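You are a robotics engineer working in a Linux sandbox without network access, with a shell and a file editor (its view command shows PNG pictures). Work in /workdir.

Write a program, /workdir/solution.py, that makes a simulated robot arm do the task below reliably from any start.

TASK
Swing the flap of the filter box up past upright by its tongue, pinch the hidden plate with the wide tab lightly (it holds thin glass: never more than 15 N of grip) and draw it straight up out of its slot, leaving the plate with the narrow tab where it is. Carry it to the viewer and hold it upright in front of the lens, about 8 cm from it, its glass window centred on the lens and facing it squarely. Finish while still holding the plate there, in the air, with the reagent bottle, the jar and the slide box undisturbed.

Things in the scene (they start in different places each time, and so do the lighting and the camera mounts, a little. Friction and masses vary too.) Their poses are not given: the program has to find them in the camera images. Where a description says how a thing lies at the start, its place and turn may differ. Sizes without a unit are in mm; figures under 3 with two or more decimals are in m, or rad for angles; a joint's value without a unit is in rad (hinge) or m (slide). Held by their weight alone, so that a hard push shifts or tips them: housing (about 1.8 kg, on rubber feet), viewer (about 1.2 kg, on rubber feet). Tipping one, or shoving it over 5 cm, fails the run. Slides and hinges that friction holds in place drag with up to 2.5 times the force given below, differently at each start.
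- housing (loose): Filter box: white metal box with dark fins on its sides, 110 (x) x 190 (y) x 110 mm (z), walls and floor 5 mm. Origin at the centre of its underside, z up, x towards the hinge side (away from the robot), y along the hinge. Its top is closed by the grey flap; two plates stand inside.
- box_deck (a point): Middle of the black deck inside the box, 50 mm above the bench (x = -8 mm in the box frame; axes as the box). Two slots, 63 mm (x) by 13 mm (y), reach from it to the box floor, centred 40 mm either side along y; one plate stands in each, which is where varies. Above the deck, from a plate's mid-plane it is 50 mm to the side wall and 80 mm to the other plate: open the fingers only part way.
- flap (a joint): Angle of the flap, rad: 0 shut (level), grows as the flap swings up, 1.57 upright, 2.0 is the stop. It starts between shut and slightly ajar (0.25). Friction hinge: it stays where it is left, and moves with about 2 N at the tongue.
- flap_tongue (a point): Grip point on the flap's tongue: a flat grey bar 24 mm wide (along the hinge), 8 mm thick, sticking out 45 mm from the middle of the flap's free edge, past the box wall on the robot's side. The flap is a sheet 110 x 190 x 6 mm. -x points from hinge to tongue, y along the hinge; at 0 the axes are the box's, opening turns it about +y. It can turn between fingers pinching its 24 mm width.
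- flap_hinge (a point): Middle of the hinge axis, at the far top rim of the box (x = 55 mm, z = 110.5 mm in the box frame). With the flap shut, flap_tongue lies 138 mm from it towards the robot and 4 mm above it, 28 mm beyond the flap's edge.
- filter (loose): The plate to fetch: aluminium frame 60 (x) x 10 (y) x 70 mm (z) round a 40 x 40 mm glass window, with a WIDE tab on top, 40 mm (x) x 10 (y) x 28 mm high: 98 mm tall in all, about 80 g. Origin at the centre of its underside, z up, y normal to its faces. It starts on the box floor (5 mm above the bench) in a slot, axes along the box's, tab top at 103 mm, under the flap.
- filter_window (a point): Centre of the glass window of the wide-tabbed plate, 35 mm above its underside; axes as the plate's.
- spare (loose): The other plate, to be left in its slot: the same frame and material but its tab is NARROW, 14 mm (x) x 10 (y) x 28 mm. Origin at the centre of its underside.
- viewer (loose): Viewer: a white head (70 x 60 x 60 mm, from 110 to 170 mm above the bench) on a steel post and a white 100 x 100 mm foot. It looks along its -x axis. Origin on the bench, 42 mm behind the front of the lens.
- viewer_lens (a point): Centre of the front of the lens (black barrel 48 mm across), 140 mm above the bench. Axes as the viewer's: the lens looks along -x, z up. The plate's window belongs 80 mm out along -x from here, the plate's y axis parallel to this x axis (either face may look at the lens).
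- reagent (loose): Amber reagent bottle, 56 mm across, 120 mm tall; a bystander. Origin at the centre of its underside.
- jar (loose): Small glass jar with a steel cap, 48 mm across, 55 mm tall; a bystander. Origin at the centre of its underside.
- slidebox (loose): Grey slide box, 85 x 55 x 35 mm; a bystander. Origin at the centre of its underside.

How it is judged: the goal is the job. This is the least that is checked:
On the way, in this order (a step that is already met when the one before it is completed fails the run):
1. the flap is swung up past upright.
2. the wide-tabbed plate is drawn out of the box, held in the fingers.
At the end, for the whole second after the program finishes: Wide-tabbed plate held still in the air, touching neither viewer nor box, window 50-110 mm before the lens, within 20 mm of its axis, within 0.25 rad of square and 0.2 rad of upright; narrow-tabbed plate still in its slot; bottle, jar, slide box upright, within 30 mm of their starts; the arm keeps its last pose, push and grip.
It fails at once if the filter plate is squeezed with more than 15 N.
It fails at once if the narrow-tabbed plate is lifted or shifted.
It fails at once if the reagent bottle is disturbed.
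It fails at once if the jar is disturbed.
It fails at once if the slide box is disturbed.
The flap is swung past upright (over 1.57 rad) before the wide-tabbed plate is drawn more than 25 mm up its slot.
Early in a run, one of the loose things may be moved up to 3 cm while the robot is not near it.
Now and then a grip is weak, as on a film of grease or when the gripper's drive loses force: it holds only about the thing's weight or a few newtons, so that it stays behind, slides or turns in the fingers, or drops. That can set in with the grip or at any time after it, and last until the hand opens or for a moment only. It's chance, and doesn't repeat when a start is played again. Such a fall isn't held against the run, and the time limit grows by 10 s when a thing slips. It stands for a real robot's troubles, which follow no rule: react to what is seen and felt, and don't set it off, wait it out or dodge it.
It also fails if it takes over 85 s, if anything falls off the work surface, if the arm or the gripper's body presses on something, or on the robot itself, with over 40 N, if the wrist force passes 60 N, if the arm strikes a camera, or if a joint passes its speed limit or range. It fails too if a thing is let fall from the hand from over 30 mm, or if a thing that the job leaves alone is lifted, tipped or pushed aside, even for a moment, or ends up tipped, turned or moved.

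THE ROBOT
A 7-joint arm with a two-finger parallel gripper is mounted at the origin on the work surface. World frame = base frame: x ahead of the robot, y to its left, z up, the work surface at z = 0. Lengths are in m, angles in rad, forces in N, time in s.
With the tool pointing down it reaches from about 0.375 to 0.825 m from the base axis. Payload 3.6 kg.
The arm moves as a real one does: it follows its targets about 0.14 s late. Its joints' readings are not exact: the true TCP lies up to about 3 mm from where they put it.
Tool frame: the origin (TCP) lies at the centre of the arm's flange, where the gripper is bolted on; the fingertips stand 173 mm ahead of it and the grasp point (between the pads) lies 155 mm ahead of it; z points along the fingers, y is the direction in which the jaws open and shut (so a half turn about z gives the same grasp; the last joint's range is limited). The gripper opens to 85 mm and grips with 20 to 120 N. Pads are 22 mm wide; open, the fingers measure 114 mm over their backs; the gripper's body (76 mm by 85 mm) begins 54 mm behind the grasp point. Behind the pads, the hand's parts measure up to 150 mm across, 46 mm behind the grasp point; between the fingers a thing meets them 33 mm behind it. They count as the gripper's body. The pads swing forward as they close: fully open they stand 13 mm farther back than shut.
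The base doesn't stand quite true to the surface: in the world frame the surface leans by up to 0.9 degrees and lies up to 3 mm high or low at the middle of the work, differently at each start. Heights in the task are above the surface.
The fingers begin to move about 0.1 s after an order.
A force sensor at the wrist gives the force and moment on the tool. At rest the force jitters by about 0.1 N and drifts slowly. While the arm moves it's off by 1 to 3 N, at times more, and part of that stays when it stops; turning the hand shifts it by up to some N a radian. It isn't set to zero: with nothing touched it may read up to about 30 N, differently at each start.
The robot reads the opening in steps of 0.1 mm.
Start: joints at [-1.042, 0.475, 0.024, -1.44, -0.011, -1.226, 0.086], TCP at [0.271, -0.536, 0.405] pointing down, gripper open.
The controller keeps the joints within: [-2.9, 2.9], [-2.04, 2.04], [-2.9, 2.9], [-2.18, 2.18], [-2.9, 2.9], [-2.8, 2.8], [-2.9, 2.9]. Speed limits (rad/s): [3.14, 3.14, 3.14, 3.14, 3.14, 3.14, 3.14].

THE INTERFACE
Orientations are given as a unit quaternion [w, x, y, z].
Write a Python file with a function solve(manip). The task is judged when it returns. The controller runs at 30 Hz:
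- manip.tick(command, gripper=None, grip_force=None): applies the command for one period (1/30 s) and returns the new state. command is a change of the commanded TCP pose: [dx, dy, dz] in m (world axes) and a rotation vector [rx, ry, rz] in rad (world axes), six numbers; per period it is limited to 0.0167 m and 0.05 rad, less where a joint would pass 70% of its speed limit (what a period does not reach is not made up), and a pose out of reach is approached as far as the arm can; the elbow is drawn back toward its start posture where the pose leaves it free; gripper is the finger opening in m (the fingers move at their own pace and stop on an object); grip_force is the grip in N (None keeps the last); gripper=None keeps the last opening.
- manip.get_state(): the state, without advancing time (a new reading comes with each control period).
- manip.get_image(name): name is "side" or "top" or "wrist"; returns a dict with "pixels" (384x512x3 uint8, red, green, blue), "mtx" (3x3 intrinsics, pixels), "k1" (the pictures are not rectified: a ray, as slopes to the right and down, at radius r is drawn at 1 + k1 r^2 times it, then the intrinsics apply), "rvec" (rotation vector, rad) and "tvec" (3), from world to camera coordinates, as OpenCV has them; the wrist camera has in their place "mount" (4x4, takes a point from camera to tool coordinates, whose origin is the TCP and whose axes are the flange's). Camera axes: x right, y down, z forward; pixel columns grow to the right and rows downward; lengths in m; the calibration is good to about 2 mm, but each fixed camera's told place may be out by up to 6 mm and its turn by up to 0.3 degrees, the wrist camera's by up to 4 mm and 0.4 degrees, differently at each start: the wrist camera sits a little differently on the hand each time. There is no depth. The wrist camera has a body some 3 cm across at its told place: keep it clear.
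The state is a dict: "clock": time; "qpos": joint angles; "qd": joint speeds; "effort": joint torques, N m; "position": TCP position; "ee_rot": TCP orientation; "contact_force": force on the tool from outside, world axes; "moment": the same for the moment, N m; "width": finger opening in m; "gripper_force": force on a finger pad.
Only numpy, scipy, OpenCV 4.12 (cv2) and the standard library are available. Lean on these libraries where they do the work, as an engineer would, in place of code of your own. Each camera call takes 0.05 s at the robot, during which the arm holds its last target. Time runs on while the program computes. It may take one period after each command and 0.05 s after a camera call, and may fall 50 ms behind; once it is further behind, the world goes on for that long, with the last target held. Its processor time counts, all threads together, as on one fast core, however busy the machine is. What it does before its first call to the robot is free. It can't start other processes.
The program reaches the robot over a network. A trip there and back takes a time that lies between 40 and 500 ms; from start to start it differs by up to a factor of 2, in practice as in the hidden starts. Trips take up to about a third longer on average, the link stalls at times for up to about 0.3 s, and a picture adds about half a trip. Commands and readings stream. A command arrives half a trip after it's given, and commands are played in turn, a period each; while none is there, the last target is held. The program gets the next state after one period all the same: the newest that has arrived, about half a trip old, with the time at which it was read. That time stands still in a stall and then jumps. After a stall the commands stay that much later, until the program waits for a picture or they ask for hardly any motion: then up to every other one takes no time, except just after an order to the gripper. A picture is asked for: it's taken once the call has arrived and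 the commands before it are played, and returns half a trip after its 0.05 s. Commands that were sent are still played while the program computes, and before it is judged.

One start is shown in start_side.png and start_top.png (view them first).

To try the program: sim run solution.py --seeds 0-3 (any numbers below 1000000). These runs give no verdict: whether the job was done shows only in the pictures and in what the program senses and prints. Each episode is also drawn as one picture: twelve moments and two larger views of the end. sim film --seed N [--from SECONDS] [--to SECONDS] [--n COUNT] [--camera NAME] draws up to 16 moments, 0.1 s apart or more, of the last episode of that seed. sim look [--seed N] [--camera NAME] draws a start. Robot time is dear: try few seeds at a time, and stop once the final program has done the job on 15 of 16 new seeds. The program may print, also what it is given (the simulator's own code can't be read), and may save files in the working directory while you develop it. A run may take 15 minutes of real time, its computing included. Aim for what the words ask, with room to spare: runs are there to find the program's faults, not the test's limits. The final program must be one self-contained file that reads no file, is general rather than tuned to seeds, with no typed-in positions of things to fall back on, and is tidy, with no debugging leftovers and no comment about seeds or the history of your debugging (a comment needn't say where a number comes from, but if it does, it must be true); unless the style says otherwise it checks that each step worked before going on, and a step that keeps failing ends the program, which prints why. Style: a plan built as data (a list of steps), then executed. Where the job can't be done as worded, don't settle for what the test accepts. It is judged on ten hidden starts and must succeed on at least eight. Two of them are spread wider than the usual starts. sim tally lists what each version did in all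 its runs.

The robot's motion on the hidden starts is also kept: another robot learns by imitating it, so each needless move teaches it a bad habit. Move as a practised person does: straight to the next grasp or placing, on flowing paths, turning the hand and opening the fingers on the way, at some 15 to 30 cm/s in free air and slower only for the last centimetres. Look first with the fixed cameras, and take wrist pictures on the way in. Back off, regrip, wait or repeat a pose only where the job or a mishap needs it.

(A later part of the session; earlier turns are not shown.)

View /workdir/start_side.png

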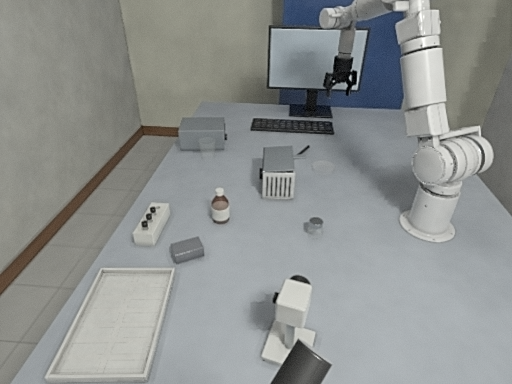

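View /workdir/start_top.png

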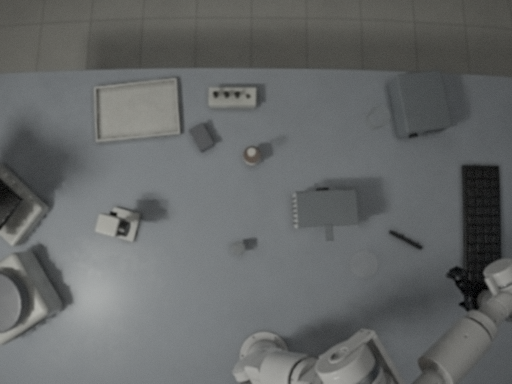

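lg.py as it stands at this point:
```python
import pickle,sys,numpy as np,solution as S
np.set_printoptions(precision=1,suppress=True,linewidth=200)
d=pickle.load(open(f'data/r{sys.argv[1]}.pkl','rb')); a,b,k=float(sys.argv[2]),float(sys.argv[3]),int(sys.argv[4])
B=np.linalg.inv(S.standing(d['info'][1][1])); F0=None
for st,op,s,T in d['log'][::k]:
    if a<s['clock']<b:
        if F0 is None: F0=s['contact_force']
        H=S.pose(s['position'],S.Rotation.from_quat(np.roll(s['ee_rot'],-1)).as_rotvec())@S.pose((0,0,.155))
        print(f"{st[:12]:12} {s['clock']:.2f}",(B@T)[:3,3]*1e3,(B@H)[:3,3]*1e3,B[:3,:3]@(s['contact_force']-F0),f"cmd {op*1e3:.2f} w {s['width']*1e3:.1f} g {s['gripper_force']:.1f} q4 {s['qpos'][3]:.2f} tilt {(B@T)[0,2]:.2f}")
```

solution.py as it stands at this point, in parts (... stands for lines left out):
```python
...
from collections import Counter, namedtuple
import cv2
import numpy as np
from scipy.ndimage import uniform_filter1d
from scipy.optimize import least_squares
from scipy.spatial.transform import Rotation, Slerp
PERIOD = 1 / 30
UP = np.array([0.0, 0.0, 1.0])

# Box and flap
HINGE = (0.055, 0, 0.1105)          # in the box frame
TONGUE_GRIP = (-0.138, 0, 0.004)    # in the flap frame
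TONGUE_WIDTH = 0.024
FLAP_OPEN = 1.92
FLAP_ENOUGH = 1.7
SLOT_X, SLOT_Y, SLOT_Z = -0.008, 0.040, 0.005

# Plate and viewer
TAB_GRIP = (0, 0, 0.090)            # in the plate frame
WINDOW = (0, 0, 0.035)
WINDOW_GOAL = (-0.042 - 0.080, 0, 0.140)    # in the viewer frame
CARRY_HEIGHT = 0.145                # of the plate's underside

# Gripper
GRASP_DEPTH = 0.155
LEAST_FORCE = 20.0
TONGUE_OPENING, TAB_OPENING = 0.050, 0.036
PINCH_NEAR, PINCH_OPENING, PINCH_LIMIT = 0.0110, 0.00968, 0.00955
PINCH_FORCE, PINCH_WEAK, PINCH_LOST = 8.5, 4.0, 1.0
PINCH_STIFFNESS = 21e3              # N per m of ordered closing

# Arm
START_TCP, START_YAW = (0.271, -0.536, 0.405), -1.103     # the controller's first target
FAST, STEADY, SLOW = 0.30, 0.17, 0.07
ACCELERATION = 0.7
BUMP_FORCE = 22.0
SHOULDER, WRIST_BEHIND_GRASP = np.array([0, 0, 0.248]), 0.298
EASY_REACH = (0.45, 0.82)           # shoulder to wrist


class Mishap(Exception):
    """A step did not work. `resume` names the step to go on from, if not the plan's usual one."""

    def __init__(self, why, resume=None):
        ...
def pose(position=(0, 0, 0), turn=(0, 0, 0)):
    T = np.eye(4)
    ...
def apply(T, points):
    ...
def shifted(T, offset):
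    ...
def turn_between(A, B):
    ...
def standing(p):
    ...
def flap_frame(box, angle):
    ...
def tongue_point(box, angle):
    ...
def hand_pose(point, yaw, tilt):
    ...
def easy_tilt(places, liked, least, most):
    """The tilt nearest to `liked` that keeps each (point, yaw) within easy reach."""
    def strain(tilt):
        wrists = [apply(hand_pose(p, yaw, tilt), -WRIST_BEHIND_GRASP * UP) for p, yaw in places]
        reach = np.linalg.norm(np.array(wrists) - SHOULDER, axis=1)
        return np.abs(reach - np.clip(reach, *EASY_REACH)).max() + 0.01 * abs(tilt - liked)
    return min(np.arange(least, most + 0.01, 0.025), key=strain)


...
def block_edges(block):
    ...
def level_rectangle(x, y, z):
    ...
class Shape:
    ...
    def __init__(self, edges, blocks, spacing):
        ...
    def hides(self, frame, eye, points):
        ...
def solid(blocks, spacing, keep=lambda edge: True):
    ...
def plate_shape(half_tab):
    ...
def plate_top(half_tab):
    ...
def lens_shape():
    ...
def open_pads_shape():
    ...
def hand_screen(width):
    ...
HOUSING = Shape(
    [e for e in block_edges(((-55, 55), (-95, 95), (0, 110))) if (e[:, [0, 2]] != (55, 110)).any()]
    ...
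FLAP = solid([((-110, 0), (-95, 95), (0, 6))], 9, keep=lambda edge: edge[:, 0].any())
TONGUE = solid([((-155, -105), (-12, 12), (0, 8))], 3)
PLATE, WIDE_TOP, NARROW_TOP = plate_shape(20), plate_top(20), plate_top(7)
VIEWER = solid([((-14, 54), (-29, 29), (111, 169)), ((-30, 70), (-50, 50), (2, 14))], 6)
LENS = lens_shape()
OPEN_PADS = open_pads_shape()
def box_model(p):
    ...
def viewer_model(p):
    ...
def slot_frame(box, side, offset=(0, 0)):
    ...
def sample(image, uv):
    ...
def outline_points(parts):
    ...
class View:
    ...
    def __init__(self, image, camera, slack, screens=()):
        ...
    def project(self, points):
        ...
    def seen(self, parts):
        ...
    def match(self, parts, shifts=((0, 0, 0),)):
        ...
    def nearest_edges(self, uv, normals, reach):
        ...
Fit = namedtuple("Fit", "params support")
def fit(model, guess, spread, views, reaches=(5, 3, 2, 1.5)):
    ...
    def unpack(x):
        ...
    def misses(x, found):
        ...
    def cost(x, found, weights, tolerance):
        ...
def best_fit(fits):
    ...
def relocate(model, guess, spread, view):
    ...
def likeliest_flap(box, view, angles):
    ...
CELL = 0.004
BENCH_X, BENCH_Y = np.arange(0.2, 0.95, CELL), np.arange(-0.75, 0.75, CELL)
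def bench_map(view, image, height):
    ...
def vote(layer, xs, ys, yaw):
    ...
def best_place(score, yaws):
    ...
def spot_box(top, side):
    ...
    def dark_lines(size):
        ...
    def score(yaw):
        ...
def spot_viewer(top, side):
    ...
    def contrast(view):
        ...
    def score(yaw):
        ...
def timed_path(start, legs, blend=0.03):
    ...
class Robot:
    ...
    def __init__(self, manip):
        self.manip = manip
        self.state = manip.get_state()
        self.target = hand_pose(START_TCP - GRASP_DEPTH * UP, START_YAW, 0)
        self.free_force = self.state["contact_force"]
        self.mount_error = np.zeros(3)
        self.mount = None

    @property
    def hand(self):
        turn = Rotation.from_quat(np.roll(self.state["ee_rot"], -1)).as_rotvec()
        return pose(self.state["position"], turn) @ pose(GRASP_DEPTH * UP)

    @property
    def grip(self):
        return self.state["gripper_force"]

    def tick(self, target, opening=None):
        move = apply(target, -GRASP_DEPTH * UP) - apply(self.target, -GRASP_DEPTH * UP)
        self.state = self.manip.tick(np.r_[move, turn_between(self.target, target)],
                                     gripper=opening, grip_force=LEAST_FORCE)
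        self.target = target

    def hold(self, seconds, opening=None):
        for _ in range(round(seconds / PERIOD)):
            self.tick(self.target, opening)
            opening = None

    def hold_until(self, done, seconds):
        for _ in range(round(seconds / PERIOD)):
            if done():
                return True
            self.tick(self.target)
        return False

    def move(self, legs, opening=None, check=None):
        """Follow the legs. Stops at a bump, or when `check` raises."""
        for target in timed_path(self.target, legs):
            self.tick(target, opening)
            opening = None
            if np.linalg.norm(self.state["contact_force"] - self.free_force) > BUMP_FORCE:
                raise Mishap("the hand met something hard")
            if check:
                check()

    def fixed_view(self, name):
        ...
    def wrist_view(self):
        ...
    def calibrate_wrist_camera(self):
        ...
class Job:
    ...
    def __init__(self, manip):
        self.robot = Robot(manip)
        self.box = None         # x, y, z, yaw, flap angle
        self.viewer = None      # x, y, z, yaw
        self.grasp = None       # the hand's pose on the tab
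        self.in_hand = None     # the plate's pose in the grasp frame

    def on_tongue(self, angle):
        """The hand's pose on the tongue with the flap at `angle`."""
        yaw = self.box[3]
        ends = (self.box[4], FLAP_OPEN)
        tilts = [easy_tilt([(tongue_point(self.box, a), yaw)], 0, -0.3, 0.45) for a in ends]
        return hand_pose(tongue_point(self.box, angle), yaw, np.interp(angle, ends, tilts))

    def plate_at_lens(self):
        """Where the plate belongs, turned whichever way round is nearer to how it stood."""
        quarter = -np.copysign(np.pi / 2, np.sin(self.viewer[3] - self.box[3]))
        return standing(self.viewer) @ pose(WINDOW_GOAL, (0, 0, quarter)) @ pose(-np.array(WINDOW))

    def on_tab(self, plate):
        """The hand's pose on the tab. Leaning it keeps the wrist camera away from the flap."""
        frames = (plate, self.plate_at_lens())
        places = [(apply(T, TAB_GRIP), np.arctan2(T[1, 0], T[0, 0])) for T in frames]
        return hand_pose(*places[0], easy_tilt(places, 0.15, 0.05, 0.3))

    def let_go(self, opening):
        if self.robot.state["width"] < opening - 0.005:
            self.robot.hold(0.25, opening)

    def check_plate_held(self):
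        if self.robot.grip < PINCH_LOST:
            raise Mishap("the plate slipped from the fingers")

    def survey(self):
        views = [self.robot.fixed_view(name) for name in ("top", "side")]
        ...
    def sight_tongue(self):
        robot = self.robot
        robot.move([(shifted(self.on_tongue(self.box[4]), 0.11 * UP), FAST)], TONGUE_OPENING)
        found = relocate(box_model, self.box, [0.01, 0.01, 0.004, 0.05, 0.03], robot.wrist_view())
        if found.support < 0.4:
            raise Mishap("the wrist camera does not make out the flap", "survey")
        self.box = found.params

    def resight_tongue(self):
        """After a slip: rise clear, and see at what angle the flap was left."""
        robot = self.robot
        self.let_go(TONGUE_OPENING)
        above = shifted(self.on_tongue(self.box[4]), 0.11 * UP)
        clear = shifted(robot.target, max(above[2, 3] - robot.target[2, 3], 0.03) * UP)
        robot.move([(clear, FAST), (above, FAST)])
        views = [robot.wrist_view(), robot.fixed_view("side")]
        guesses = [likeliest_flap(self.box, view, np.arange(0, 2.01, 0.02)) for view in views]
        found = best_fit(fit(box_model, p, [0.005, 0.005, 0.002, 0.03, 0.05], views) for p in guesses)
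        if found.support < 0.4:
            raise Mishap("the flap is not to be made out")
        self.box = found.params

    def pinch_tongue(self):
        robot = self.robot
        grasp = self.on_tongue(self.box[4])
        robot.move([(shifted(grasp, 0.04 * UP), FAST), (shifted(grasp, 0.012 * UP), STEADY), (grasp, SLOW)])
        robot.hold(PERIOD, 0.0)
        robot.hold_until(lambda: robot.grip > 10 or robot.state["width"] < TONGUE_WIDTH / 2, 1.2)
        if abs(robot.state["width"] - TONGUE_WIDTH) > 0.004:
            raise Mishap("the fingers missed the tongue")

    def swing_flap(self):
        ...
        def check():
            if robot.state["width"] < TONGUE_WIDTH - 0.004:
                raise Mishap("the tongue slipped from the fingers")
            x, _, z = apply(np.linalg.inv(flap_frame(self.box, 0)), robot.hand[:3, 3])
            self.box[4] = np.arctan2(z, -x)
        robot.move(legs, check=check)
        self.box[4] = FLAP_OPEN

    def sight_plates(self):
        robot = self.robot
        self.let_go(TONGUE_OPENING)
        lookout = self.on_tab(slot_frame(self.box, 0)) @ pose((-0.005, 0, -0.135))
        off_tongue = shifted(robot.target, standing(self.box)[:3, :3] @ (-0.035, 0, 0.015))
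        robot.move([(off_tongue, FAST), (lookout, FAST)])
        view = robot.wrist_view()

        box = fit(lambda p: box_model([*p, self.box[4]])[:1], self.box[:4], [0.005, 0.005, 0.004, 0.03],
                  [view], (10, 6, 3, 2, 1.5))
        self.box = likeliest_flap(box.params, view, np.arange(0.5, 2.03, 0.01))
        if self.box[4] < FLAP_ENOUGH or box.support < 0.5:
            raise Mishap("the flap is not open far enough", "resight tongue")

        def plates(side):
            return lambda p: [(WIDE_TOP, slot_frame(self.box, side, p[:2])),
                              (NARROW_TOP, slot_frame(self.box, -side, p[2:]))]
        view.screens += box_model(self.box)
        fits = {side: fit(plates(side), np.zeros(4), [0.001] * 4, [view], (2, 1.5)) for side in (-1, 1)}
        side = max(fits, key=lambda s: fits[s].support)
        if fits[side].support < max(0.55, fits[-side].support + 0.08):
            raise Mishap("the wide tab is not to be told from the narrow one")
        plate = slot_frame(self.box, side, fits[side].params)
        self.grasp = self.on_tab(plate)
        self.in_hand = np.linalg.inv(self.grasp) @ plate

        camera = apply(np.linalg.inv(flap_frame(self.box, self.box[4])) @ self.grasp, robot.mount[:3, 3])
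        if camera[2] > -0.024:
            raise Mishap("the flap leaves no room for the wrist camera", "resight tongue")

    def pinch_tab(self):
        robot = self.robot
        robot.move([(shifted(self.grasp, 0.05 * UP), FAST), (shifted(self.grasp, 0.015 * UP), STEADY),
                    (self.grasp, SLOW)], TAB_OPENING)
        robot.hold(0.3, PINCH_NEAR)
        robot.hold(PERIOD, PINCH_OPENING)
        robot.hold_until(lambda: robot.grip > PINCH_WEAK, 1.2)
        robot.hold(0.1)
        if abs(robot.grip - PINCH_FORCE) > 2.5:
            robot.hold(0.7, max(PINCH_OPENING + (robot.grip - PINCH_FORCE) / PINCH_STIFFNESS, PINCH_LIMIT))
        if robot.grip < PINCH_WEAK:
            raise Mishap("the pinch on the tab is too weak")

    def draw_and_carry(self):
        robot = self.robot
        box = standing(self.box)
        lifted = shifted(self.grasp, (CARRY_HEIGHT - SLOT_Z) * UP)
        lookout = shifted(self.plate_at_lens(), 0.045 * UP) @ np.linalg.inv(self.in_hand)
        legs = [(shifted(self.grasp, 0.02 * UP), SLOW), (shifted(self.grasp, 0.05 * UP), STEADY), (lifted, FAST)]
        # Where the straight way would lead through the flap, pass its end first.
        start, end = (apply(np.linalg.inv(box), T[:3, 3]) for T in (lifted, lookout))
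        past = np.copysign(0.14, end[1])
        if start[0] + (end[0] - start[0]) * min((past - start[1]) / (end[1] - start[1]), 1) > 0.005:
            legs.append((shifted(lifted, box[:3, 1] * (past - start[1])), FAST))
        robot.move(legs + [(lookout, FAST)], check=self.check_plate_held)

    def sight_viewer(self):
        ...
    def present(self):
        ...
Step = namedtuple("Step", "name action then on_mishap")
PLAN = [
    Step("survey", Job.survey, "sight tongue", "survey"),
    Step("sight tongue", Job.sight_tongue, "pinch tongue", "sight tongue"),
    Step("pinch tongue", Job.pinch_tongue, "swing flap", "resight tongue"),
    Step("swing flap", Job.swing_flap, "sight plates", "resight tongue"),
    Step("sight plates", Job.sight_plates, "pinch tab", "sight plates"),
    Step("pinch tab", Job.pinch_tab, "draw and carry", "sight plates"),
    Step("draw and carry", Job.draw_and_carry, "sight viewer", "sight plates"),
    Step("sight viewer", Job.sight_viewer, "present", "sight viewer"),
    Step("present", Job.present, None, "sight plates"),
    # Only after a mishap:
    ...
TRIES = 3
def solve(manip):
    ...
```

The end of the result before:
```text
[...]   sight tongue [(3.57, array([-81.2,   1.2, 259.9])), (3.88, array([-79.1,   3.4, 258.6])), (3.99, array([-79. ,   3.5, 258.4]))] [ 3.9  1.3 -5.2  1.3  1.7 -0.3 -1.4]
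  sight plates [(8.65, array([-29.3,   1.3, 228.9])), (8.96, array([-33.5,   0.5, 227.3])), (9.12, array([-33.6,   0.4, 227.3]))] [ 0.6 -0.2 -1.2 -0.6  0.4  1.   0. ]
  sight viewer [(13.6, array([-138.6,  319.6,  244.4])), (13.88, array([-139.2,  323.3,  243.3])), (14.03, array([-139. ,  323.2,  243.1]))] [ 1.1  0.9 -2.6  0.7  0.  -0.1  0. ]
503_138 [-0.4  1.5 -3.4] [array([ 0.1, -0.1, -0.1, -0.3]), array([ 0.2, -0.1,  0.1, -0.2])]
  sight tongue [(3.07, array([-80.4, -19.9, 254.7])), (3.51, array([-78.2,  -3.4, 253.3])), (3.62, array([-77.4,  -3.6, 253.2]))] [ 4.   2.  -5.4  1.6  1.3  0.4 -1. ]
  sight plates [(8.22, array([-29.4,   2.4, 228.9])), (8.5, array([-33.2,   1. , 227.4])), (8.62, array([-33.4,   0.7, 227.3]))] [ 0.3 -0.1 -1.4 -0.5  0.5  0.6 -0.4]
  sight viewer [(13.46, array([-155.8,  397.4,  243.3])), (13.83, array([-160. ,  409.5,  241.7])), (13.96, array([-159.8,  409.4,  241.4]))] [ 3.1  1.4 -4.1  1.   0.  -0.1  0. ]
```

```bash
cd /workdir; python3 - <<'E'
s=open('solution.py').read()
def rep(a,b):
    global s
    assert s.count(a)==1,a
    s=s.replace(a,b)
def between(a,b,new):
    global s
    i=s.index(a); j=s.index(b,i); s=s[:i]+new+s[j:]
rep("FLAP_OPEN = 1.92","FLAP_OPEN = 1.89")
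between("LEAST_FORCE = 20.0","PINCH_STIFFNESS","""LEAST_FORCE, FIRM_FORCE = 20.0, 35.0
TONGUE_OPENING, TONGUE_LIGHT = 0.050, 0.0235
TAB_OPENING, PINCH_NEAR, PINCH_OPENING, PINCH_LIMIT = 0.036, 0.0110, 0.00974, 0.0096
PINCH_FORCE, GRIP_WEAK, GRIP_LOST = 7.3, 4.0, 1.0
""")
rep("BUMP_FORCE = 22.0\n","BUMP_FORCE = 25.0\nARM_GIVE = 0.0005                   # m per N\n")
rep("EASY_REACH = (0.45, 0.82)","EASY_REACH = (0.45, 0.84)")
between("    def strain(tilt):","\n\n# ----","""    tilts = np.arange(least, most + 0.005, 0.01)
    strain = 0.01 * np.abs(tilts - liked)
    for point, yaw in places:
        fingers = np.c_[np.sin(tilts) * np.cos(yaw), np.sin(tilts) * np.sin(yaw), -np.cos(tilts)]
        reach = np.linalg.norm(point - WRIST_BEHIND_GRASP * fingers - SHOULDER, axis=1)
        strain += np.abs(reach - np.clip(reach, *EASY_REACH))
    return tilts[strain.argmin()]
""")
rep("        self.mount = None\n","        self.mount = None\n        self.grip_force = LEAST_FORCE\n")
rep("grip_force=LEAST_FORCE)","grip_force=self.grip_force)")
rep("""    def move(self, legs, opening=None, check=None):
        \"\"\"Follow the legs. Stops at a bump, or when `check` raises.\"\"\"
        for target in timed_path(self.target, legs):""","""    def move(self, legs, opening=None, check=None):
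        \"\"\"Follow the legs. Stops at a bump, or when `check` raises.\"\"\"
        for target in timed_path(self.target, legs):""")
between("    def on_tongue(self","    def plate_at_lens",'''    def on_tongue(self, angle):
        """The hand's pose on the tongue with the flap at `angle`.

        Near upright, a plain push on the tongue would rock the box over its far edge. So the
        hand first leans back as far as is easy, and then rolls over with the flap, which lets
        the pads carry the hinge's friction as a torque.
        """
        yaw, point = self.box[3], tongue_point(self.box, angle)
        leaning = easy_tilt([(point, yaw)], 0.1 + 0.5 * angle, -0.3, 0.6)
        last = easy_tilt([(tongue_point(self.box, FLAP_OPEN), yaw)], -0.4, -0.4, 0.4)
        rolling = last + 1.1 * (FLAP_OPEN - angle)
        return hand_pose(point, yaw, -0.05 * np.logaddexp(-leaning / 0.05, -rolling / 0.05))

''')
rep("""        if self.robot.state["width"] < opening - 0.005:""","""        self.robot.grip_force = LEAST_FORCE
        if self.robot.state["width"] < opening - 0.005:""")
rep("self.robot.grip < PINCH_LOST","self.robot.grip < GRIP_LOST")
rep("robot.move([(shifted(self.on_tongue(self.box[4]), 0.11 * UP), FAST)], TONGUE_OPENING)","robot.move([(self.on_tongue(self.box[4]) @ pose(-0.11 * UP), FAST)], TONGUE_OPENING)")
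rep("above = shifted(self.on_tongue(self.box[4]), 0.11 * UP)","above = self.on_tongue(self.box[4]) @ pose(-0.11 * UP)")
between("        robot.move([(shifted(grasp, 0.04","    def sight_plates",'''        robot.move([(grasp @ pose(-0.04 * UP), FAST), (grasp @ pose(-0.012 * UP), STEADY), (grasp, SLOW)])
        robot.hold(PERIOD, TONGUE_LIGHT)
        if not robot.hold_until(lambda: robot.grip > GRIP_WEAK and robot.state["width"] < TONGUE_WIDTH, 1.3):
            raise Mishap("the fingers have no hold on the tongue")

    def swing_flap(self):
        """A light grip lets the tongue turn between the pads; a firm one takes over for the roll."""
        robot = self.robot
        poses = [self.on_tongue(a) for a in np.linspace(self.box[4], FLAP_OPEN, 30)[1:]]
        to_hinge = np.linalg.inv(flap_frame(self.box, 0))
        roll_from = max(poses, key=lambda T: (to_hinge @ T)[0, 2])

        def angle_at(hand):
            x, _, z = apply(to_hinge, hand[:3, 3])
            return np.arctan2(z, -x)

        def check():
            if robot.grip < GRIP_LOST or robot.state["width"] < TONGUE_WIDTH - 0.004:
                raise Mishap("the tongue slipped from the fingers")
            self.box[4] = angle_at(robot.hand)
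            if angle_at(robot.target) > angle_at(roll_from) and robot.grip_force != FIRM_FORCE:
                robot.grip_force, robot.opening = FIRM_FORCE, TONGUE_WIDTH - 0.005
        robot.move([(T, SWING) for T in poses], check=check)
        self.box[4] = FLAP_OPEN

''')
rep("FAST, STEADY, SLOW = 0.30, 0.17, 0.07","FAST, SWING, STEADY, SLOW = 0.30, 0.20, 0.15, 0.08")
rep("(-0.035, 0, 0.015)","(-0.025, 0, 0.03)")
between("        robot.hold(0.3, PINCH_NEAR)","    def draw_and_carry",'''        robot.hold(0.3, PINCH_NEAR)
        robot.hold(PERIOD, PINCH_OPENING)
        untouched = robot.state["contact_force"]
        for _ in range(40):
            if robot.state["width"] > TAB_OPENING - 0.01:
                untouched = robot.state["contact_force"]
            if robot.state["width"] < PINCH_OPENING + 0.0004:
                break
            robot.hold(PERIOD)
        robot.hold(0.15)

        # Pushing the plate against the side of its slot would add to the squeeze: give way.
        for _ in range(4):
            push = (robot.state["contact_force"] - untouched) * (1, 1, 0)
            if np.linalg.norm(push) < 1.5:
                break
            lag = (robot.hand[:3, 3] - robot.target[:3, 3]) * (1, 1, 0)
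            robot.move([(shifted(robot.target, lag + ARM_GIVE * push), SLOW)])
            robot.hold(0.6)
        if abs(robot.grip - PINCH_FORCE) > 2.5:
            robot.hold(0.7, max(PINCH_OPENING + (robot.grip - PINCH_FORCE) / PINCH_STIFFNESS, PINCH_LIMIT))
        if robot.grip < GRIP_WEAK:
            raise Mishap("the pinch on the tab is too weak")
        self.grasp = robot.target

''')
rep("legs = [(shifted(self.grasp, 0.02 * UP), SLOW), (shifted(self.grasp, 0.05 * UP), STEADY), (lifted, FAST)]","legs = [(shifted(self.grasp, 0.048 * UP), SLOW), (lifted, FAST)]")
# opening as a standing order
rep("""    def tick(self, target, opening=None):""","""    def tick(self, target):""")
rep("gripper=opening, grip_force=self.grip_force)\n        self.target = target","gripper=self.order, grip_force=self.grip_force)\n        self.target, self.order = target, None")
rep("""        for _ in range(round(seconds / PERIOD)):
            self.tick(self.target, opening)
            opening = None
""","""        for _ in range(round(seconds / PERIOD)):
            self.tick(self.target)
""")
rep("def hold(self, seconds, opening=None):","""def fingers(self, opening, force=LEAST_FORCE):
        \"\"\"Give the gripper an order; it goes out with the next command.\"\"\"
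        self.order, self.grip_force = opening, force

    def hold(self, seconds):""")
rep("        self.grip_force = LEAST_FORCE\n\n    @","        self.order, self.grip_force = None, LEAST_FORCE\n\n    @")
rep("def move(self, legs, opening=None, check=None)","def move(self, legs, check=None)")
rep("""            self.tick(target, opening)
            opening = None
""","            self.tick(target)\n")
between("    def let_go","    def check_plate","""    def let_go(self):
        self.robot.fingers(TONGUE_OPENING)
        if self.robot.state["width"] < TONGUE_OPENING - 0.005:
            self.robot.hold(0.25)

""")
s=s.replace("self.let_go(TONGUE_OPENING)","self.let_go()")
rep("        robot.move([(self.on_tongue(self.box[4]) @ pose(-0.11 * UP), FAST)], TONGUE_OPENING)","        robot.fingers(TONGUE_OPENING)\n        robot.move([(self.on_tongue(self.box[4]) @ pose(-0.11 * UP), FAST)])")
rep("robot.hold(PERIOD, TONGUE_LIGHT)","robot.fingers(TONGUE_LIGHT)")
rep("robot.grip_force, robot.opening = FIRM_FORCE, TONGUE_WIDTH - 0.005","robot.fingers(TONGUE_WIDTH - 0.005, FIRM_FORCE)")
rep("        robot.move([(shifted(self.grasp, 0.05 * UP), FAST)","        robot.fingers(TAB_OPENING)\n        robot.move([(shifted(self.grasp, 0.05 * UP), FAST)")
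rep("(self.grasp, SLOW)], TAB_OPENING)","(self.grasp, SLOW)])")
rep("        robot.hold(0.3, PINCH_NEAR)\n        robot.hold(PERIOD, PINCH_OPENING)\n","        robot.hold(0.1)\n        robot.fingers(PINCH_NEAR)\n        robot.hold(0.25)\n        robot.fingers(PINCH_OPENING)\n")
rep("robot.hold(0.7, max(PINCH_OPENING + (robot.grip - PINCH_FORCE) / PINCH_STIFFNESS, PINCH_LIMIT))","robot.fingers(max(PINCH_OPENING + (robot.grip - PINCH_FORCE) / PINCH_STIFFNESS, PINCH_LIMIT))\n            robot.hold(0.7)")
open('solution.py','w').write(s)
E
sim run dev.py --seeds 1-3 | grep -v survey;  python3 lg.py 632_195 4.9 9.2 4;python3 lg.py 453_314 4.9 9.2 4
```

```text
seed 1: ran (18.82 s, 0.58 s of it while the program computed)
  peaks (forces smoothed over 0.04 s; joint_speed as a share of its limit): {'wrist_N': 13.22, 'joint_speed': 0.42}
  printed:
    [sight tongue] t=3.7 dF=[2.9 6.  2.2] grip end 0.0 max 0.0 w=50.0 cmd=50.00 sup [0.8, 0.71] [ 0.6319 -0.205  -0.0034  0.3187  0.1813] 
    [pinch tongue] t=5.3 dF=[-5.7  2.8  2. ] grip end 12.5 max 12.5 w=23.8 cmd=23.50 sup []  
    [swing flap] t=7.5 dF=[ -6.7   6.6 -14.9] grip end 36.7 max 36.7 w=23.4 cmd=19.00 sup []  
    [sight plates] t=9.5 dF=[ 5.2  2.8 -4.2] grip end 0.0 max 37.2 w=50.0 cmd=50.00 sup [0.95, 0.98, 0.73] [ 0.6362 -0.2063 -0.0029  0.316   1.82  ] 
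    [pinch tab] t=11.6 dF=[ 1.7 -1.8  2. ] grip end 6.9 max 6.9 w=9.9 cmd=9.74 sup []  
    [draw and carry] t=14.7 dF=[ 1.9 -2.6 -4. ] grip end 6.8 max 7.7 w=9.9 cmd=9.74 sup []  
    [sight viewer] t=15.3 dF=[-0.9 -0.9  0.7] grip end 6.8 max 6.8 w=9.9 cmd=9.74 sup [0.64, 0.65]  [ 0.4116  0.2265 -0.01    1.4638]
    [present] t=16.4 dF=[-1.   1.1  1.2] grip end 6.8 max 6.8 w=9.9 cmd=9.74 sup []  
    Done: the plate is held before the lens.
    tag 632_195
seed 2: ran (19.56 s, 0.55 s of it while the program computed)
  peaks (forces smoothed over 0.04 s; joint_speed as a share of its limit): {'wrist_N': 14.46, 'joint_speed': 0.48}
  printed:
    [sight tongue] t=3.4 dF=[-2.3  2.7 -1.3] grip end 0.0 max 0.0 w=50.0 cmd=50.00 sup [0.87, 0.86] [ 0.4447 -0.3184 -0.0039 -0.2812  0.0923] 
    [pinch tongue] t=5.0 dF=[-1.7  4.   1.1] grip end 4.8 max 4.8 w=23.9 cmd=23.50 sup []  
    [swing flap] t=7.4 dF=[  4.7  -5.8 -16.6] grip end 35.1 max 35.2 w=23.4 cmd=19.00 sup []  
    [sight plates] t=9.6 dF=[ 3.2  1.8 13.7] grip end 0.0 max 35.8 w=50.0 cmd=50.00 sup [0.97, 0.98, 0.73] [ 0.4462 -0.318  -0.0063 -0.2796  1.88  ] 
    [pinch tab] t=11.8 dF=[-1.3 -1.4 -1.8] grip end 6.9 max 6.9 w=9.9 cmd=9.74 sup []  
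    [draw and carry] t=15.2 dF=[-2.  -2.5 -4.2] grip end 6.8 max 7.2 w=9.9 cmd=9.74 sup []  
    [sight viewer] t=15.8 dF=[-0.7 -1.1  1.6] grip end 6.8 max 6.8 w=9.9 cmd=9.74 sup [0.76, 0.76]  [ 0.4135  0.2815 -0.0068  1.7236]
    [present] t=16.8 dF=[ 1.  -1.2 -1.2] grip end 6.8 max 6.8 w=9.9 cmd=9.74 sup []  
    Done: the plate is held before the lens.
    tag 453_314
seed 3: ran (18.67 s, 0.54 s of it while the program computed)
  peaks (forces smoothed over 0.04 s; joint_speed as a share of its limit): {'wrist_N': 10.25, 'joint_speed': 0.46}
  printed:
    [sight tongue] t=3.2 dF=[-1.8 -2.2 -2. ] grip end 0.0 max 0.0 w=50.0 cmd=50.00 sup [0.79, 0.86] [ 0.4998 -0.2163 -0.0063  0.0735  0.0998] 
    [pinch tongue] t=4.8 dF=[ 1.3 -3.2  1.7] grip end 12.0 max 12.0 w=23.8 cmd=23.50 sup []  
    [swing flap] t=7.3 dF=[ -7.9  -4.6 -11.8] grip end 35.8 max 35.8 w=23.5 cmd=19.00 sup []  
    [sight plates] t=9.4 dF=[ 2.9  4.1 -6.3] grip end 0.0 max 36.1 w=50.0 cmd=50.00 sup [0.98, 1.0, 0.85] [ 0.5019 -0.2135 -0.0053  0.0796  1.88  ] 
    [pinch tab] t=11.6 dF=[-1.2 -2.4 -1.5] grip end 6.8 max 7.8 w=9.9 cmd=9.74 sup []  
    [draw and carry] t=14.8 dF=[ 5.  -6.  -3.9] grip end 6.8 max 13.5 w=9.9 cmd=9.74 sup []  
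    [sight viewer] t=15.3 dF=[0.9 1.2 0.4] grip end 6.8 max 6.8 w=9.9 cmd=9.74 sup [0.72, 0.69]  [ 0.5795  0.3168 -0.0048  1.6888]
    [present] t=16.4 dF=[-1.5 -1.3 -1.2] grip end 6.8 max 6.8 w=9.9 cmd=9.74 sup []  
    Done: the plate is held before the lens.
    tag 499_222
seed 1 drawn, picture: /workdir/pics/film_24_1.png
seed 2 drawn, picture: /workdir/pics/film_24_2.png
seed 3 drawn, picture: /workdir/pics/film_24_3.png
3 run
pinch tongue 5.03 [-80.    0.  139.3] [-80.5   0.3 141.9] [0. 0. 0.] cmd 23.50 w 50.0 g 0.0 q4 -1.73 tilt 0.19
pinch tongue 5.15 [-80.    0.  139.3] [-79.7   1.  139.7] [0.3 0.1 0.4] cmd 23.50 w 45.4 g 0.0 q4 -1.73 tilt 0.19
pinch tongue 5.30 [-80.    0.  139.3] [-79.3   3.2 138.5] [-4.3  4.9  1.7] cmd 23.50 w 24.2 g 2.3 q4 -1.73 tilt 0.19
swing flap   5.43 [-79.8   0.  140. ] [-79.4   3.4 138.3] [-0.1 -0.4  1.9] cmd 23.50 w 23.8 g 12.9 q4 -1.73 tilt 0.19
swing flap   5.56 [-77.6   0.  148. ] [-79.4   3.3 138.2] [-1.5  1.8  1.9] cmd 23.50 w 23.8 g 13.0 q4 -1.73 tilt 0.22
swing flap   5.70 [-71.   -0.  166.2] [-79.3   3.3 138.4] [-0.9  1.  -2. ] cmd 23.50 w 23.8 g 12.7 q4 -1.72 tilt 0.29
swing flap   5.83 [-59.4  -0.  187.2] [-78.1   3.  142.1] [-3.6  4.7 -3.7] cmd 23.50 w 23.8 g 12.9 q4 -1.72 tilt 0.37
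swing flap   5.95 [-44.3  -0.  206. ] [-72.8   1.9 155.9] [-3.1  4.5 -4. ] cmd 23.50 w 23.8 g 13.4 q4 -1.73 tilt 0.46
swing flap   6.10 [-25.6  -0.  222.2] [-61.6   1.8 178.3] [-2.   4.6 -3.3] cmd 23.50 w 23.8 g 14.0 q4 -1.74 tilt 0.53
swing flap   6.22 [ -3.8  -0.  235.1] [-48.9   1.7 196.4] [-2.5  5.4 -2.9] cmd 19.00 w 23.8 g 14.3 q4 -1.74 tilt 0.56
swing flap   6.36 [ 15.9  -0.  242.8] [-34.2   1.6 211.8] [-4.   5.6 -2.6] cmd 19.00 w 23.8 g 14.6 q4 -1.74 tilt 0.50
swing flap   6.49 [ 28.5  -0.  245.9] [-19.5  -1.9 224.2] [ -1.2   4.2 -12.8] cmd 19.00 w 23.4 g 34.9 q4 -1.72 tilt 0.42
swing flap   6.63 [ 39.7  -0.  247.6] [  1.6  -5.7 236.8] [ -0.9  -1.6 -12. ] cmd 19.00 w 23.4 g 35.1 q4 -1.65 tilt 0.34
swing flap   6.76 [ 50.9   0.  248.4] [ 15.7  -5.2 241.3] [-3.3 -0.2 -8.9] cmd 19.00 w 23.4 g 35.5 q4 -1.56 tilt 0.25
swing flap   6.90 [ 62.1   0.  248.3] [ 28.5  -5.4 244.7] [-5.5  1.3 -5.8] cmd 19.00 w 23.4 g 36.0 q4 -1.47 tilt 0.17
swing flap   7.03 [ 73.2   0.  247.3] [ 39.6  -5.5 246.6] [-6.2  1.6 -3. ] cmd 19.00 w 23.4 g 36.2 q4 -1.37 tilt 0.08
swing flap   7.17 [ 84.1   0.  245.4] [ 52.1  -5.6 247.6] [-5.8  1.8 -1.9] cmd 19.00 w 23.4 g 36.3 q4 -1.26 tilt -0.01
swing flap   7.30 [ 94.4   0.  242.7] [ 63.7  -5.7 247.6] [-5.2  1.  -0.7] cmd 19.00 w 23.4 g 36.4 q4 -1.15 tilt -0.10
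swing flap   7.43 [100.6   0.  240.8] [ 75.5  -5.8 246.5] [-3.6  1.3  0.7] cmd 19.00 w 23.4 g 36.5 q4 -1.02 tilt -0.15
sight plates 7.56 [102.1   0.  240.3] [ 86.2  -5.7 244.7] [-3.4 -0.6  2.3] cmd 50.00 w 23.4 g 36.7 q4 -0.90 tilt -0.16
sight plates 7.70 [102.1   0.  240.3] [ 94.7  -5.7 242.6] [-1.7 -1.7  5.5] cmd 50.00 w 23.4 g 37.1 q4 -0.78 tilt -0.16
sight plates 7.83 [102.1   0.  240.3] [ 97.5  -5.7 241.8] [-1.2 -1.2  4.8] cmd 50.00 w 23.4 g 37.0 q4 -0.74 tilt -0.16
sight plates 7.96 [ 99.7   0.  243.2] [100.2  -4.3 240.5] [ 1.2  0.  -0.8] cmd 50.00 w 39.1 g 0.0 q4 -0.73 tilt -0.16
sight plates 8.09 [ 89.9   0.  254.9] [101.4  -1.5 240.4] [ 0.9  0.2 -0.6] cmd 50.00 w 50.0 g 0.0 q4 -0.72 tilt -0.16
sight plates 8.23 [ 77.2   0.  265.6] [101.6   0.3 240.7] [ 1.7 -0.2 -1.4] cmd 50.00 w 50.0 g 0.0 q4 -0.72 tilt -0.16
sight plates 8.37 [ 61.5   0.  264. ] [ 95.8   3.9 248.2] [ 0.7  0.3 -0.7] cmd 50.00 w 50.0 g 0.0 q4 -0.74 tilt -0.12
sight plates 8.50 [ 37.6  -0.  254.3] [ 84.    5.1 260.9] [ 1.5 -0.  -0.5] cmd 50.00 w 50.0 g 0.0 q4 -0.78 tilt -0.06
sight plates 8.63 [  7.  -0. 242.] [ 68.9   3.9 263.2] [ 1.3  0.6 -0.2] cmd 50.00 w 50.0 g 0.0 q4 -0.87 tilt 0.01
sight plates 8.77 [-14.3  -0.  233.4] [ 48.    3.8 256.3] [ 2.  -0.1 -0.4] cmd 50.00 w 50.0 g 0.0 q4 -1.02 tilt 0.06
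sight plates 8.90 [-24.1  -0.  229.4] [ 19.2   3.  246.1] [-0.2 -0.2 -1.7] cmd 50.00 w 50.0 g 0.0 q4 -1.19 tilt 0.09
sight plates 9.03 [-25.1  -0.  229. ] [ -8.9  -0.3 237.1] [ 0. -0. -1.] cmd 50.00 w 50.0 g 0.0 q4 -1.32 tilt 0.09
pinch tongue 4.98 [-82.   -0.  127.2] [-82.9   0.4 126.9] [0. 0. 0.] cmd 23.50 w 26.7 g 0.0 q4 -2.07 tilt 0.15
swing flap   5.10 [-81.9  -0.  127.9] [-83.2   1.1 126.5] [1.8 1.7 1.8] cmd 23.50 w 23.8 g 13.4 q4 -2.07 tilt 0.15
swing flap   5.24 [-80.3  -0.  136.5] [-83.2   1.  126.3] [1.6 2.4 1.3] cmd 23.50 w 23.8 g 13.4 q4 -2.07 tilt 0.18
swing flap   5.36 [-74.9  -0.  156.3] [-83.2   1.  126.3] [1.2 3.1 0.4] cmd 23.50 w 23.8 g 13.4 q4 -2.06 tilt 0.25
swing flap   5.50 [-64.1  -0.  179.8] [-83.    1.1 127. ] [ 1.6  0.9 -4.3] cmd 23.50 w 23.8 g 13.4 q4 -2.06 tilt 0.32
swing flap   5.65 [-49.1   0.  200.7] [-79.3   0.8 140.4] [-0.   4.5 -4.8] cmd 23.50 w 23.8 g 13.7 q4 -2.07 tilt 0.40
swing flap   5.79 [-30.6  -0.  218.4] [-70.9   0.6 163. ] [ 4.2  2.5 -6.6] cmd 23.50 w 23.8 g 13.7 q4 -2.07 tilt 0.48
swing flap   5.92 [-10.9   0.  231.6] [-61.7   0.6 182.4] [ 2.7 -1.7 -6.6] cmd 19.00 w 23.8 g 13.5 q4 -2.07 tilt 0.48
swing flap   6.05 [  1.9   0.  237.8] [-47.4   0.4 201.4] [-1.3 -1.2 -4.3] cmd 19.00 w 23.8 g 13.6 q4 -2.07 tilt 0.40
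swing flap   6.18 [ 12.5   0.  241.8] [-30.2  -0.2 217.1] [-4.4  4.1 -4.7] cmd 19.00 w 23.8 g 13.8 q4 -2.05 tilt 0.32
swing flap   6.31 [ 23.3   0.  244.8] [-13.7  -0.2 229.4] [ -0.9  -0.3 -12. ] cmd 19.00 w 23.4 g 34.9 q4 -1.99 tilt 0.24
swing flap   6.45 [ 34.2   0.  246.9] [ -0.8  -0.4 235.5] [ -1.1   0.  -12.9] cmd 19.00 w 23.4 g 34.9 q4 -1.90 tilt 0.15
swing flap   6.59 [ 45.3   0.  248.1] [ 11.   -0.5 239.6] [ -1.6  -0.4 -13.9] cmd 19.00 w 23.4 g 34.9 q4 -1.81 tilt 0.06
swing flap   6.72 [ 56.5   0.  248.5] [ 22.2  -0.6 242.7] [ -1.2   0.9 -14.1] cmd 19.00 w 23.4 g 35.0 q4 -1.71 tilt -0.03
swing flap   6.84 [ 67.6   0.  247.9] [ 32.3  -0.4 244.6] [ -0.8   0.1 -13.3] cmd 19.00 w 23.4 g 34.9 q4 -1.63 tilt -0.12
swing flap   6.97 [ 78.6   0.  246.4] [ 43.1  -0.3 245.9] [ -1.4  -0.3 -13.6] cmd 19.00 w 23.4 g 35.0 q4 -1.53 tilt -0.20
swing flap   7.09 [ 89.5   0.  244.1] [ 54.1  -0.3 246.3] [ -1.6   0.1 -13.8] cmd 19.00 w 23.4 g 35.0 q4 -1.43 tilt -0.29
swing flap   7.25 [ 98.1   0.  241.6] [ 69.1  -0.  245.4] [ -2.7  -0.2 -12.6] cmd 19.00 w 23.4 g 35.2 q4 -1.30 tilt -0.36
swing flap   7.38 [101.8   0.  240.4] [ 80.2   0.1 243.9] [ -2.4   0.5 -12.7] cmd 19.00 w 23.4 g 35.1 q4 -1.19 tilt -0.39
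sight plates 7.50 [102.1   0.  240.3] [ 90.5   0.  241.5] [ -1.2   0.3 -11.1] cmd 50.00 w 23.4 g 35.4 q4 -1.08 tilt -0.39
sight plates 7.63 [102.1   0.  240.3] [ 98.5   0.1 239.2] [-0.7  0.3 -9. ] cmd 50.00 w 23.4 g 35.7 q4 -0.99 tilt -0.39
sight plates 7.79 [101.6   0.  240.8] [101.3   0.1 238.3] [ -2.1   1.5 -11.9] cmd 50.00 w 23.9 g 10.0 q4 -0.95 tilt -0.39
sight plates 7.92 [ 95.7   0.  247.9] [101.8  -1.  241.7] [-0.  -0.2  0.5] cmd 50.00 w 41.6 g 0.0 q4 -0.94 tilt -0.39
sight plates 8.05 [ 83.4   0.  262.2] [101.7  -0.4 241.3] [0.1 0.2 0.1] cmd 50.00 w 50.0 g 0.0 q4 -0.94 tilt -0.39
sight plates 8.18 [ 70.8   0.  267.3] [101.3   0.  241.4] [ 1.1  0.  -0.2] cmd 50.00 w 50.0 g 0.0 q4 -0.94 tilt -0.36
sight plates 8.31 [ 55.5   0.  261.9] [ 93.3   0.6 248.8] [ 0.   0.7 -0.9] cmd 50.00 w 50.0 g 0.0 q4 -0.96 tilt -0.29
sight plates 8.43 [ 32.5   0.  253. ] [ 81.8   1.2 261.1] [ 0.7 -0.2  0.4] cmd 50.00 w 50.0 g 0.0 q4 -0.99 tilt -0.18
sight plates 8.58 [  6.    0.  242.9] [ 67.6   1.7 264.2] [ 1.  -0.2 -0.4] cmd 50.00 w 50.0 g 0.0 q4 -1.09 tilt -0.05
sight plates 8.71 [-15.2   0.  234.6] [ 51.5   1.9 259.1] [ 1.4  0.1 -0.7] cmd 50.00 w 50.0 g 0.0 q4 -1.23 tilt 0.06
sight plates 8.84 [-28.2   0.  229.6] [ 28.1   1.8 250.9] [-0.6 -0.8  1.3] cmd 50.00 w 50.0 g 0.0 q4 -1.41 tilt 0.13
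sight plates 8.96 [-32.9   0.  227.8] [  5.9   1.6 243.2] [-1.2 -0.5  0.1] cmd 50.00 w 50.0 g 0.0 q4 -1.57 tilt 0.15
sight plates 9.11 [-33.1   0.  227.7] [-18.1   1.9 235. ] [-0.9 -0.3  0.4] cmd 50.00 w 50.0 g 0.0 q4 -1.71 tilt 0.15
```

```bash
cd /workdir; python3 lg.py 499_222 10.5 13.5 2; python3 - <<'E'
import pickle,numpy as np
np.set_printoptions(precision=4,suppress=True,linewidth=200)
d=pickle.load(open('data/r499_222.pkl','rb'))
for st,op,s,T in d['log'][::4]:
    if 9.5<s['clock']<13.3: print(round(s['clock'],2),s['qpos'],s['moment'])
E
```

```text
pinch tab    10.57 [ -5.4 -37.3 100.5] [ -8.7 -40.4 130.7] [0. 0. 0.] cmd 36.00 w 36.0 g 0.0 q4 -1.81 tilt 0.15
pinch tab    10.64 [ -5.4 -37.3  97. ] [ -9.1 -41.8 120.6] [-1.3 -1.3 -0.8] cmd 36.00 w 36.0 g 0.0 q4 -1.82 tilt 0.15
pinch tab    10.70 [ -5.4 -37.3  96. ] [ -8.5 -41.1 114. ] [ 0.2 -0.4 -0.2] cmd 36.00 w 36.0 g 0.0 q4 -1.82 tilt 0.15
pinch tab    10.77 [ -5.4 -37.3  96. ] [ -7.7 -40.  107.7] [-0.3 -0.2 -0.5] cmd 36.00 w 36.0 g 0.0 q4 -1.83 tilt 0.15
pinch tab    10.83 [ -5.4 -37.3  96. ] [ -6.9 -38.7 102.4] [-0.7  0.5 -0.2] cmd 11.00 w 36.0 g 0.0 q4 -1.83 tilt 0.15
pinch tab    10.90 [ -5.4 -37.3  96. ] [ -6.2 -37.3  98.8] [-0.5 -0.5 -0.5] cmd 11.00 w 36.0 g 0.0 q4 -1.84 tilt 0.15
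pinch tab    10.97 [ -5.4 -37.3  96. ] [ -5.3 -35.9  97. ] [-0.2 -0.2 -0.1] cmd 11.00 w 36.0 g 0.0 q4 -1.84 tilt 0.15
pinch tab    11.04 [ -5.4 -37.3  96. ] [ -4.9 -35.5  96.3] [-0.4 -0.5  0.2] cmd 11.00 w 36.0 g 0.0 q4 -1.84 tilt 0.15
pinch tab    11.08 [ -5.4 -37.3  96. ] [ -4.9 -35.6  96.1] [ 0.  -0.2 -0.2] cmd 9.74 w 36.0 g 0.0 q4 -1.84 tilt 0.15
pinch tab    11.18 [ -5.4 -37.3  96. ] [ -4.7 -35.3  95.9] [-0.  -0.1 -0.1] cmd 9.74 w 23.9 g 0.0 q4 -1.84 tilt 0.15
pinch tab    11.22 [ -5.4 -37.3  96. ] [ -4.8 -35.4  95.8] [-0.2 -0.4  0.2] cmd 9.74 w 16.5 g 0.0 q4 -1.84 tilt 0.15
pinch tab    11.31 [ -5.4 -37.3  96. ] [ -4.4 -37.1  95.9] [ 0.1 -1.3 -1.2] cmd 9.74 w 11.1 g 3.0 q4 -1.84 tilt 0.15
pinch tab    11.36 [ -5.4 -37.3  96. ] [ -5.3 -37.5  95.8] [ 0.3 -0.5  0.6] cmd 9.74 w 11.1 g 0.5 q4 -1.84 tilt 0.15
pinch tab    11.43 [ -5.4 -37.3  96. ] [ -5.9 -38.9  95.8] [ 0.6 -0.9 -0.8] cmd 9.74 w 10.0 g 4.8 q4 -1.84 tilt 0.15
pinch tab    11.51 [ -5.4 -37.3  96. ] [ -6.5 -39.7  95.6] [ 0.8 -0.  -0.5] cmd 9.74 w 9.9 g 6.7 q4 -1.84 tilt 0.15
pinch tab    11.57 [ -5.4 -37.3  96. ] [ -6.5 -39.4  95.6] [ 0.1 -0.4 -0. ] cmd 9.74 w 9.9 g 6.8 q4 -1.84 tilt 0.15
draw and car 11.63 [ -5.4 -37.3  96.2] [ -6.4 -38.9  95.6] [-0.5 -2.3 -0.1] cmd 9.74 w 9.9 g 7.0 q4 -1.84 tilt 0.15
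draw and car 11.70 [ -5.4 -37.3  97.9] [ -6.5 -39.   95.6] [ 1.2 -2.2 -0. ] cmd 9.74 w 9.9 g 6.9 q4 -1.84 tilt 0.15
draw and car 11.77 [ -5.4 -37.3 102.1] [ -6.5 -38.8  95.6] [ 1.1 -4.  -0.6] cmd 9.74 w 9.9 g 7.4 q4 -1.84 tilt 0.15
draw and car 11.83 [ -5.4 -37.3 107.4] [ -6.5 -38.7  95.6] [ 1.6 -4.3 -1.1] cmd 9.74 w 9.9 g 8.1 q4 -1.84 tilt 0.15
draw and car 11.91 [ -5.4 -37.3 112.7] [ -6.5 -38.6  95.7] [ 3.  -5.3 -1.9] cmd 9.74 w 9.9 g 9.2 q4 -1.84 tilt 0.15
draw and car 11.97 [ -5.4 -37.3 118. ] [ -6.7 -38.5  95.8] [ 4.4 -6.6 -3. ] cmd 9.74 w 9.9 g 10.9 q4 -1.84 tilt 0.15
draw and car 12.03 [ -5.4 -37.3 123.4] [ -7.2 -37.9  96.3] [ 4.4 -5.8 -3.9] cmd 9.74 w 9.9 g 10.5 q4 -1.84 tilt 0.15
draw and car 12.10 [ -5.4 -37.3 128.7] [ -7.7 -37.2  99.3] [ 3.1 -5.5 -2.7] cmd 9.74 w 9.9 g 10.6 q4 -1.83 tilt 0.15
draw and car 12.18 [ -5.4 -37.3 134. ] [ -7.7 -37.2 104.4] [ 3.  -5.6 -2.1] cmd 9.74 w 9.9 g 11.3 q4 -1.83 tilt 0.15
draw and car 12.22 [ -5.4 -37.3 139.4] [ -7.7 -37.1 108.2] [ 2.1 -5.5 -2. ] cmd 9.74 w 9.9 g 11.8 q4 -1.83 tilt 0.15
draw and car 12.28 [ -5.4 -37.3 145. ] [ -7.8 -37.1 112.7] [ 2.1 -5.1 -1.7] cmd 9.74 w 9.9 g 11.9 q4 -1.82 tilt 0.15
draw and car 12.37 [ -5.4 -37.3 152.4] [ -7.8 -37.  119.3] [ 2.  -5.  -2.3] cmd 9.74 w 9.9 g 12.3 q4 -1.82 tilt 0.15
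draw and car 12.43 [ -5.4 -37.3 163. ] [ -7.9 -36.9 124.5] [ 2.  -4.6 -2.5] cmd 9.74 w 9.9 g 12.6 q4 -1.81 tilt 0.15
draw and car 12.50 [ -5.4 -37.3 176.6] [ -7.9 -36.9 129.8] [ 2.3 -4.7 -1.9] cmd 9.74 w 9.9 g 12.8 q4 -1.81 tilt 0.15
draw and car 12.57 [ -5.4 -37.3 192.3] [ -7.9 -36.7 135.6] [ 1.9 -4.7 -2.1] cmd 9.74 w 9.9 g 13.5 q4 -1.80 tilt 0.15
draw and car 12.62 [ -5.4 -37.3 206.5] [ -7.9 -36.5 141.8] [ 0.6 -5.4  0.4] cmd 9.74 w 9.9 g 7.6 q4 -1.80 tilt 0.15
draw and car 12.69 [ -5.4 -37.3 217.6] [ -8.5 -33.  149.9] [-0.9  1.  -1.1] cmd 9.74 w 9.9 g 6.8 q4 -1.79 tilt 0.15
draw and car 12.78 [ -5.4 -36.8 225.8] [ -6.7 -31.2 164.4] [ 0.1 -0.3 -1.5] cmd 9.74 w 9.9 g 6.8 q4 -1.77 tilt 0.15
draw and car 12.83 [ -5.4 -34.1 231.4] [ -5.6 -29.8 176.5] [-0.6 -0.8 -1.3] cmd 9.74 w 9.9 g 6.8 q4 -1.76 tilt 0.15
draw and car 12.90 [ -5.5 -29.2 234.8] [ -5.1 -29.8 190.8] [ 0.8 -0.  -0.7] cmd 9.74 w 9.9 g 6.8 q4 -1.74 tilt 0.15
draw and car 12.97 [ -5.5 -22.  236. ] [ -5.  -30.  203.8] [ 1.  -0.1 -0.1] cmd 9.74 w 9.9 g 6.8 q4 -1.73 tilt 0.15
draw and car 12.99 [ -5.6 -11.9 236. ] [ -5. -30. 208.] [ 0.2  0.1 -0. ] cmd 9.74 w 9.9 g 6.8 q4 -1.72 tilt 0.15
draw and car 13.10 [ -5.7   1.3 236. ] [ -5.1 -28.9 222.3] [-0.2 -0.6 -0.4] cmd 9.74 w 9.9 g 6.8 q4 -1.71 tilt 0.15
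draw and car 13.18 [ -5.8  17.6 236. ] [ -5.5 -27.  228.8] [ 0.2 -0.4 -0.6] cmd 9.74 w 9.9 g 6.8 q4 -1.70 tilt 0.15
draw and car 13.23 [ -5.9  36.6 236. ] [ -5.1 -25.1 232.9] [ 0.2 -1.3 -0.3] cmd 9.74 w 9.9 g 6.8 q4 -1.70 tilt 0.15
draw and car 13.30 [ -6.   56.5 236. ] [ -6.7 -21.2 235.4] [-0.9 -2.8 -0.6] cmd 9.74 w 9.9 g 6.8 q4 -1.71 tilt 0.15
draw and car 13.37 [ -6.1  76.5 236. ] [ -8.2 -11.5 235.9] [-0.2 -2.1  0.7] cmd 9.74 w 9.9 g 6.8 q4 -1.73 tilt 0.15
draw and car 13.43 [ -6.2  96.5 236. ] [ -7.1   3.7 236. ] [ 0.1 -1.8 -0.4] cmd 9.74 w 9.9 g 6.8 q4 -1.75 tilt 0.15
9.55 [-0.3765  0.2796 -0.0118 -1.814   0.0883 -0.9165 -0.5123] [-0.008   0.0332  0.0046]
9.7 [-0.3758  0.2796 -0.012  -1.8142  0.0886 -0.9159 -0.5123] [-0.0159  0.0332  0.0081]
9.84 [-0.3758  0.2796 -0.0126 -1.8143  0.0888 -0.9149 -0.5127] [ 0.0022  0.0385 -0.    ]
9.96 [-0.3776  0.283  -0.0137 -1.8142  0.0902 -0.9074 -0.5165] [0.0103 0.0557 0.0085]
10.09 [-0.3853  0.31   -0.0138 -1.8142  0.0938 -0.8822 -0.5282] [0.0224 0.0444 0.009 ]
10.24 [-0.4016  0.3644 -0.0128 -1.814   0.0996 -0.8349 -0.5497] [0.0019 0.0635 0.0033]
10.37 [-0.4172  0.4161 -0.0083 -1.8089  0.1041 -0.7914 -0.5684] [-0.0228  0.0171  0.0033]
10.5 [-0.4295  0.4569 -0.0051 -1.8084  0.1084 -0.7488 -0.5815] [-0.0193  0.0092  0.0063]
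10.64 [-0.4367  0.4877 -0.0037 -1.8196  0.113  -0.7054 -0.59  ] [-0.0696  0.0719 -0.0102]
10.77 [-0.4346  0.5068 -0.0016 -1.8292  0.1167 -0.677  -0.595 ] [-0.0136  0.0394 -0.0046]
10.9 [-0.4301  0.5202 -0.0006 -1.8357  0.1194 -0.658  -0.5986] [-0.0117  0.041   0.004 ]
11.04 [-0.4264  0.5242 -0.0005 -1.8373  0.1208 -0.6521 -0.6002] [-0.0254  0.05   -0.    ]
11.18 [-0.4263  0.5249 -0.0004 -1.8373  0.1217 -0.6513 -0.601 ] [0.0119 0.0294 0.0064]
11.31 [-0.4279  0.5251 -0.0011 -1.8373  0.1221 -0.647  -0.599 ] [-0.2671  0.0153 -0.0349]
11.43 [-0.4312  0.5254 -0.0023 -1.8373  0.1229 -0.6476 -0.5999] [-0.2209 -0.004  -0.038 ]
11.57 [-0.4319  0.5257 -0.0031 -1.8373  0.1236 -0.6482 -0.6051] [-0.0931 -0.0943 -0.0071]
11.7 [-0.43    0.5258 -0.0045 -1.8372  0.124  -0.6488 -0.6018] [-0.3509 -0.2886 -0.0699]
11.83 [-0.428   0.526  -0.0056 -1.8371  0.1224 -0.6492 -0.6027] [-0.8378 -0.4121 -0.1866]
11.97 [-0.4263  0.526  -0.0066 -1.8366  0.1206 -0.6512 -0.6032] [-1.3632 -1.0113 -0.2448]
12.1 [-0.4247  0.5211 -0.0079 -1.8327  0.1207 -0.6662 -0.6022] [-1.1239 -0.7948 -0.2462]
12.22 [-0.4233  0.5081 -0.0102 -1.8254  0.1205 -0.687  -0.5995] [-1.1993 -0.6666 -0.2467]
12.37 [-0.4216  0.4921 -0.0123 -1.8162  0.1183 -0.7127 -0.5961] [-1.133  -0.5878 -0.2267]
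12.5 [-0.4202  0.4773 -0.014  -1.8069  0.116  -0.7372 -0.5928] [-1.0847 -0.5232 -0.2067]
12.62 [-0.419   0.461  -0.0154 -1.7957  0.1144 -0.765  -0.5921] [0.0756 0.1036 0.0255]
12.78 [-0.4117  0.4307 -0.0162 -1.7731  0.1151 -0.8224 -0.5846] [-0.0145  0.0564  0.0023]
12.9 [-0.4073  0.3992 -0.0171 -1.743   0.1095 -0.8819 -0.5763] [-0.0484  0.0559  0.0022]
12.99 [-0.407   0.3799 -0.0176 -1.7221  0.1058 -0.9207 -0.5709] [-0.0175  0.045   0.0052]
13.18 [-0.4005  0.3528 -0.0179 -1.7037  0.0985 -0.9617 -0.5531] [-0.0354  0.0391  0.0036]
```

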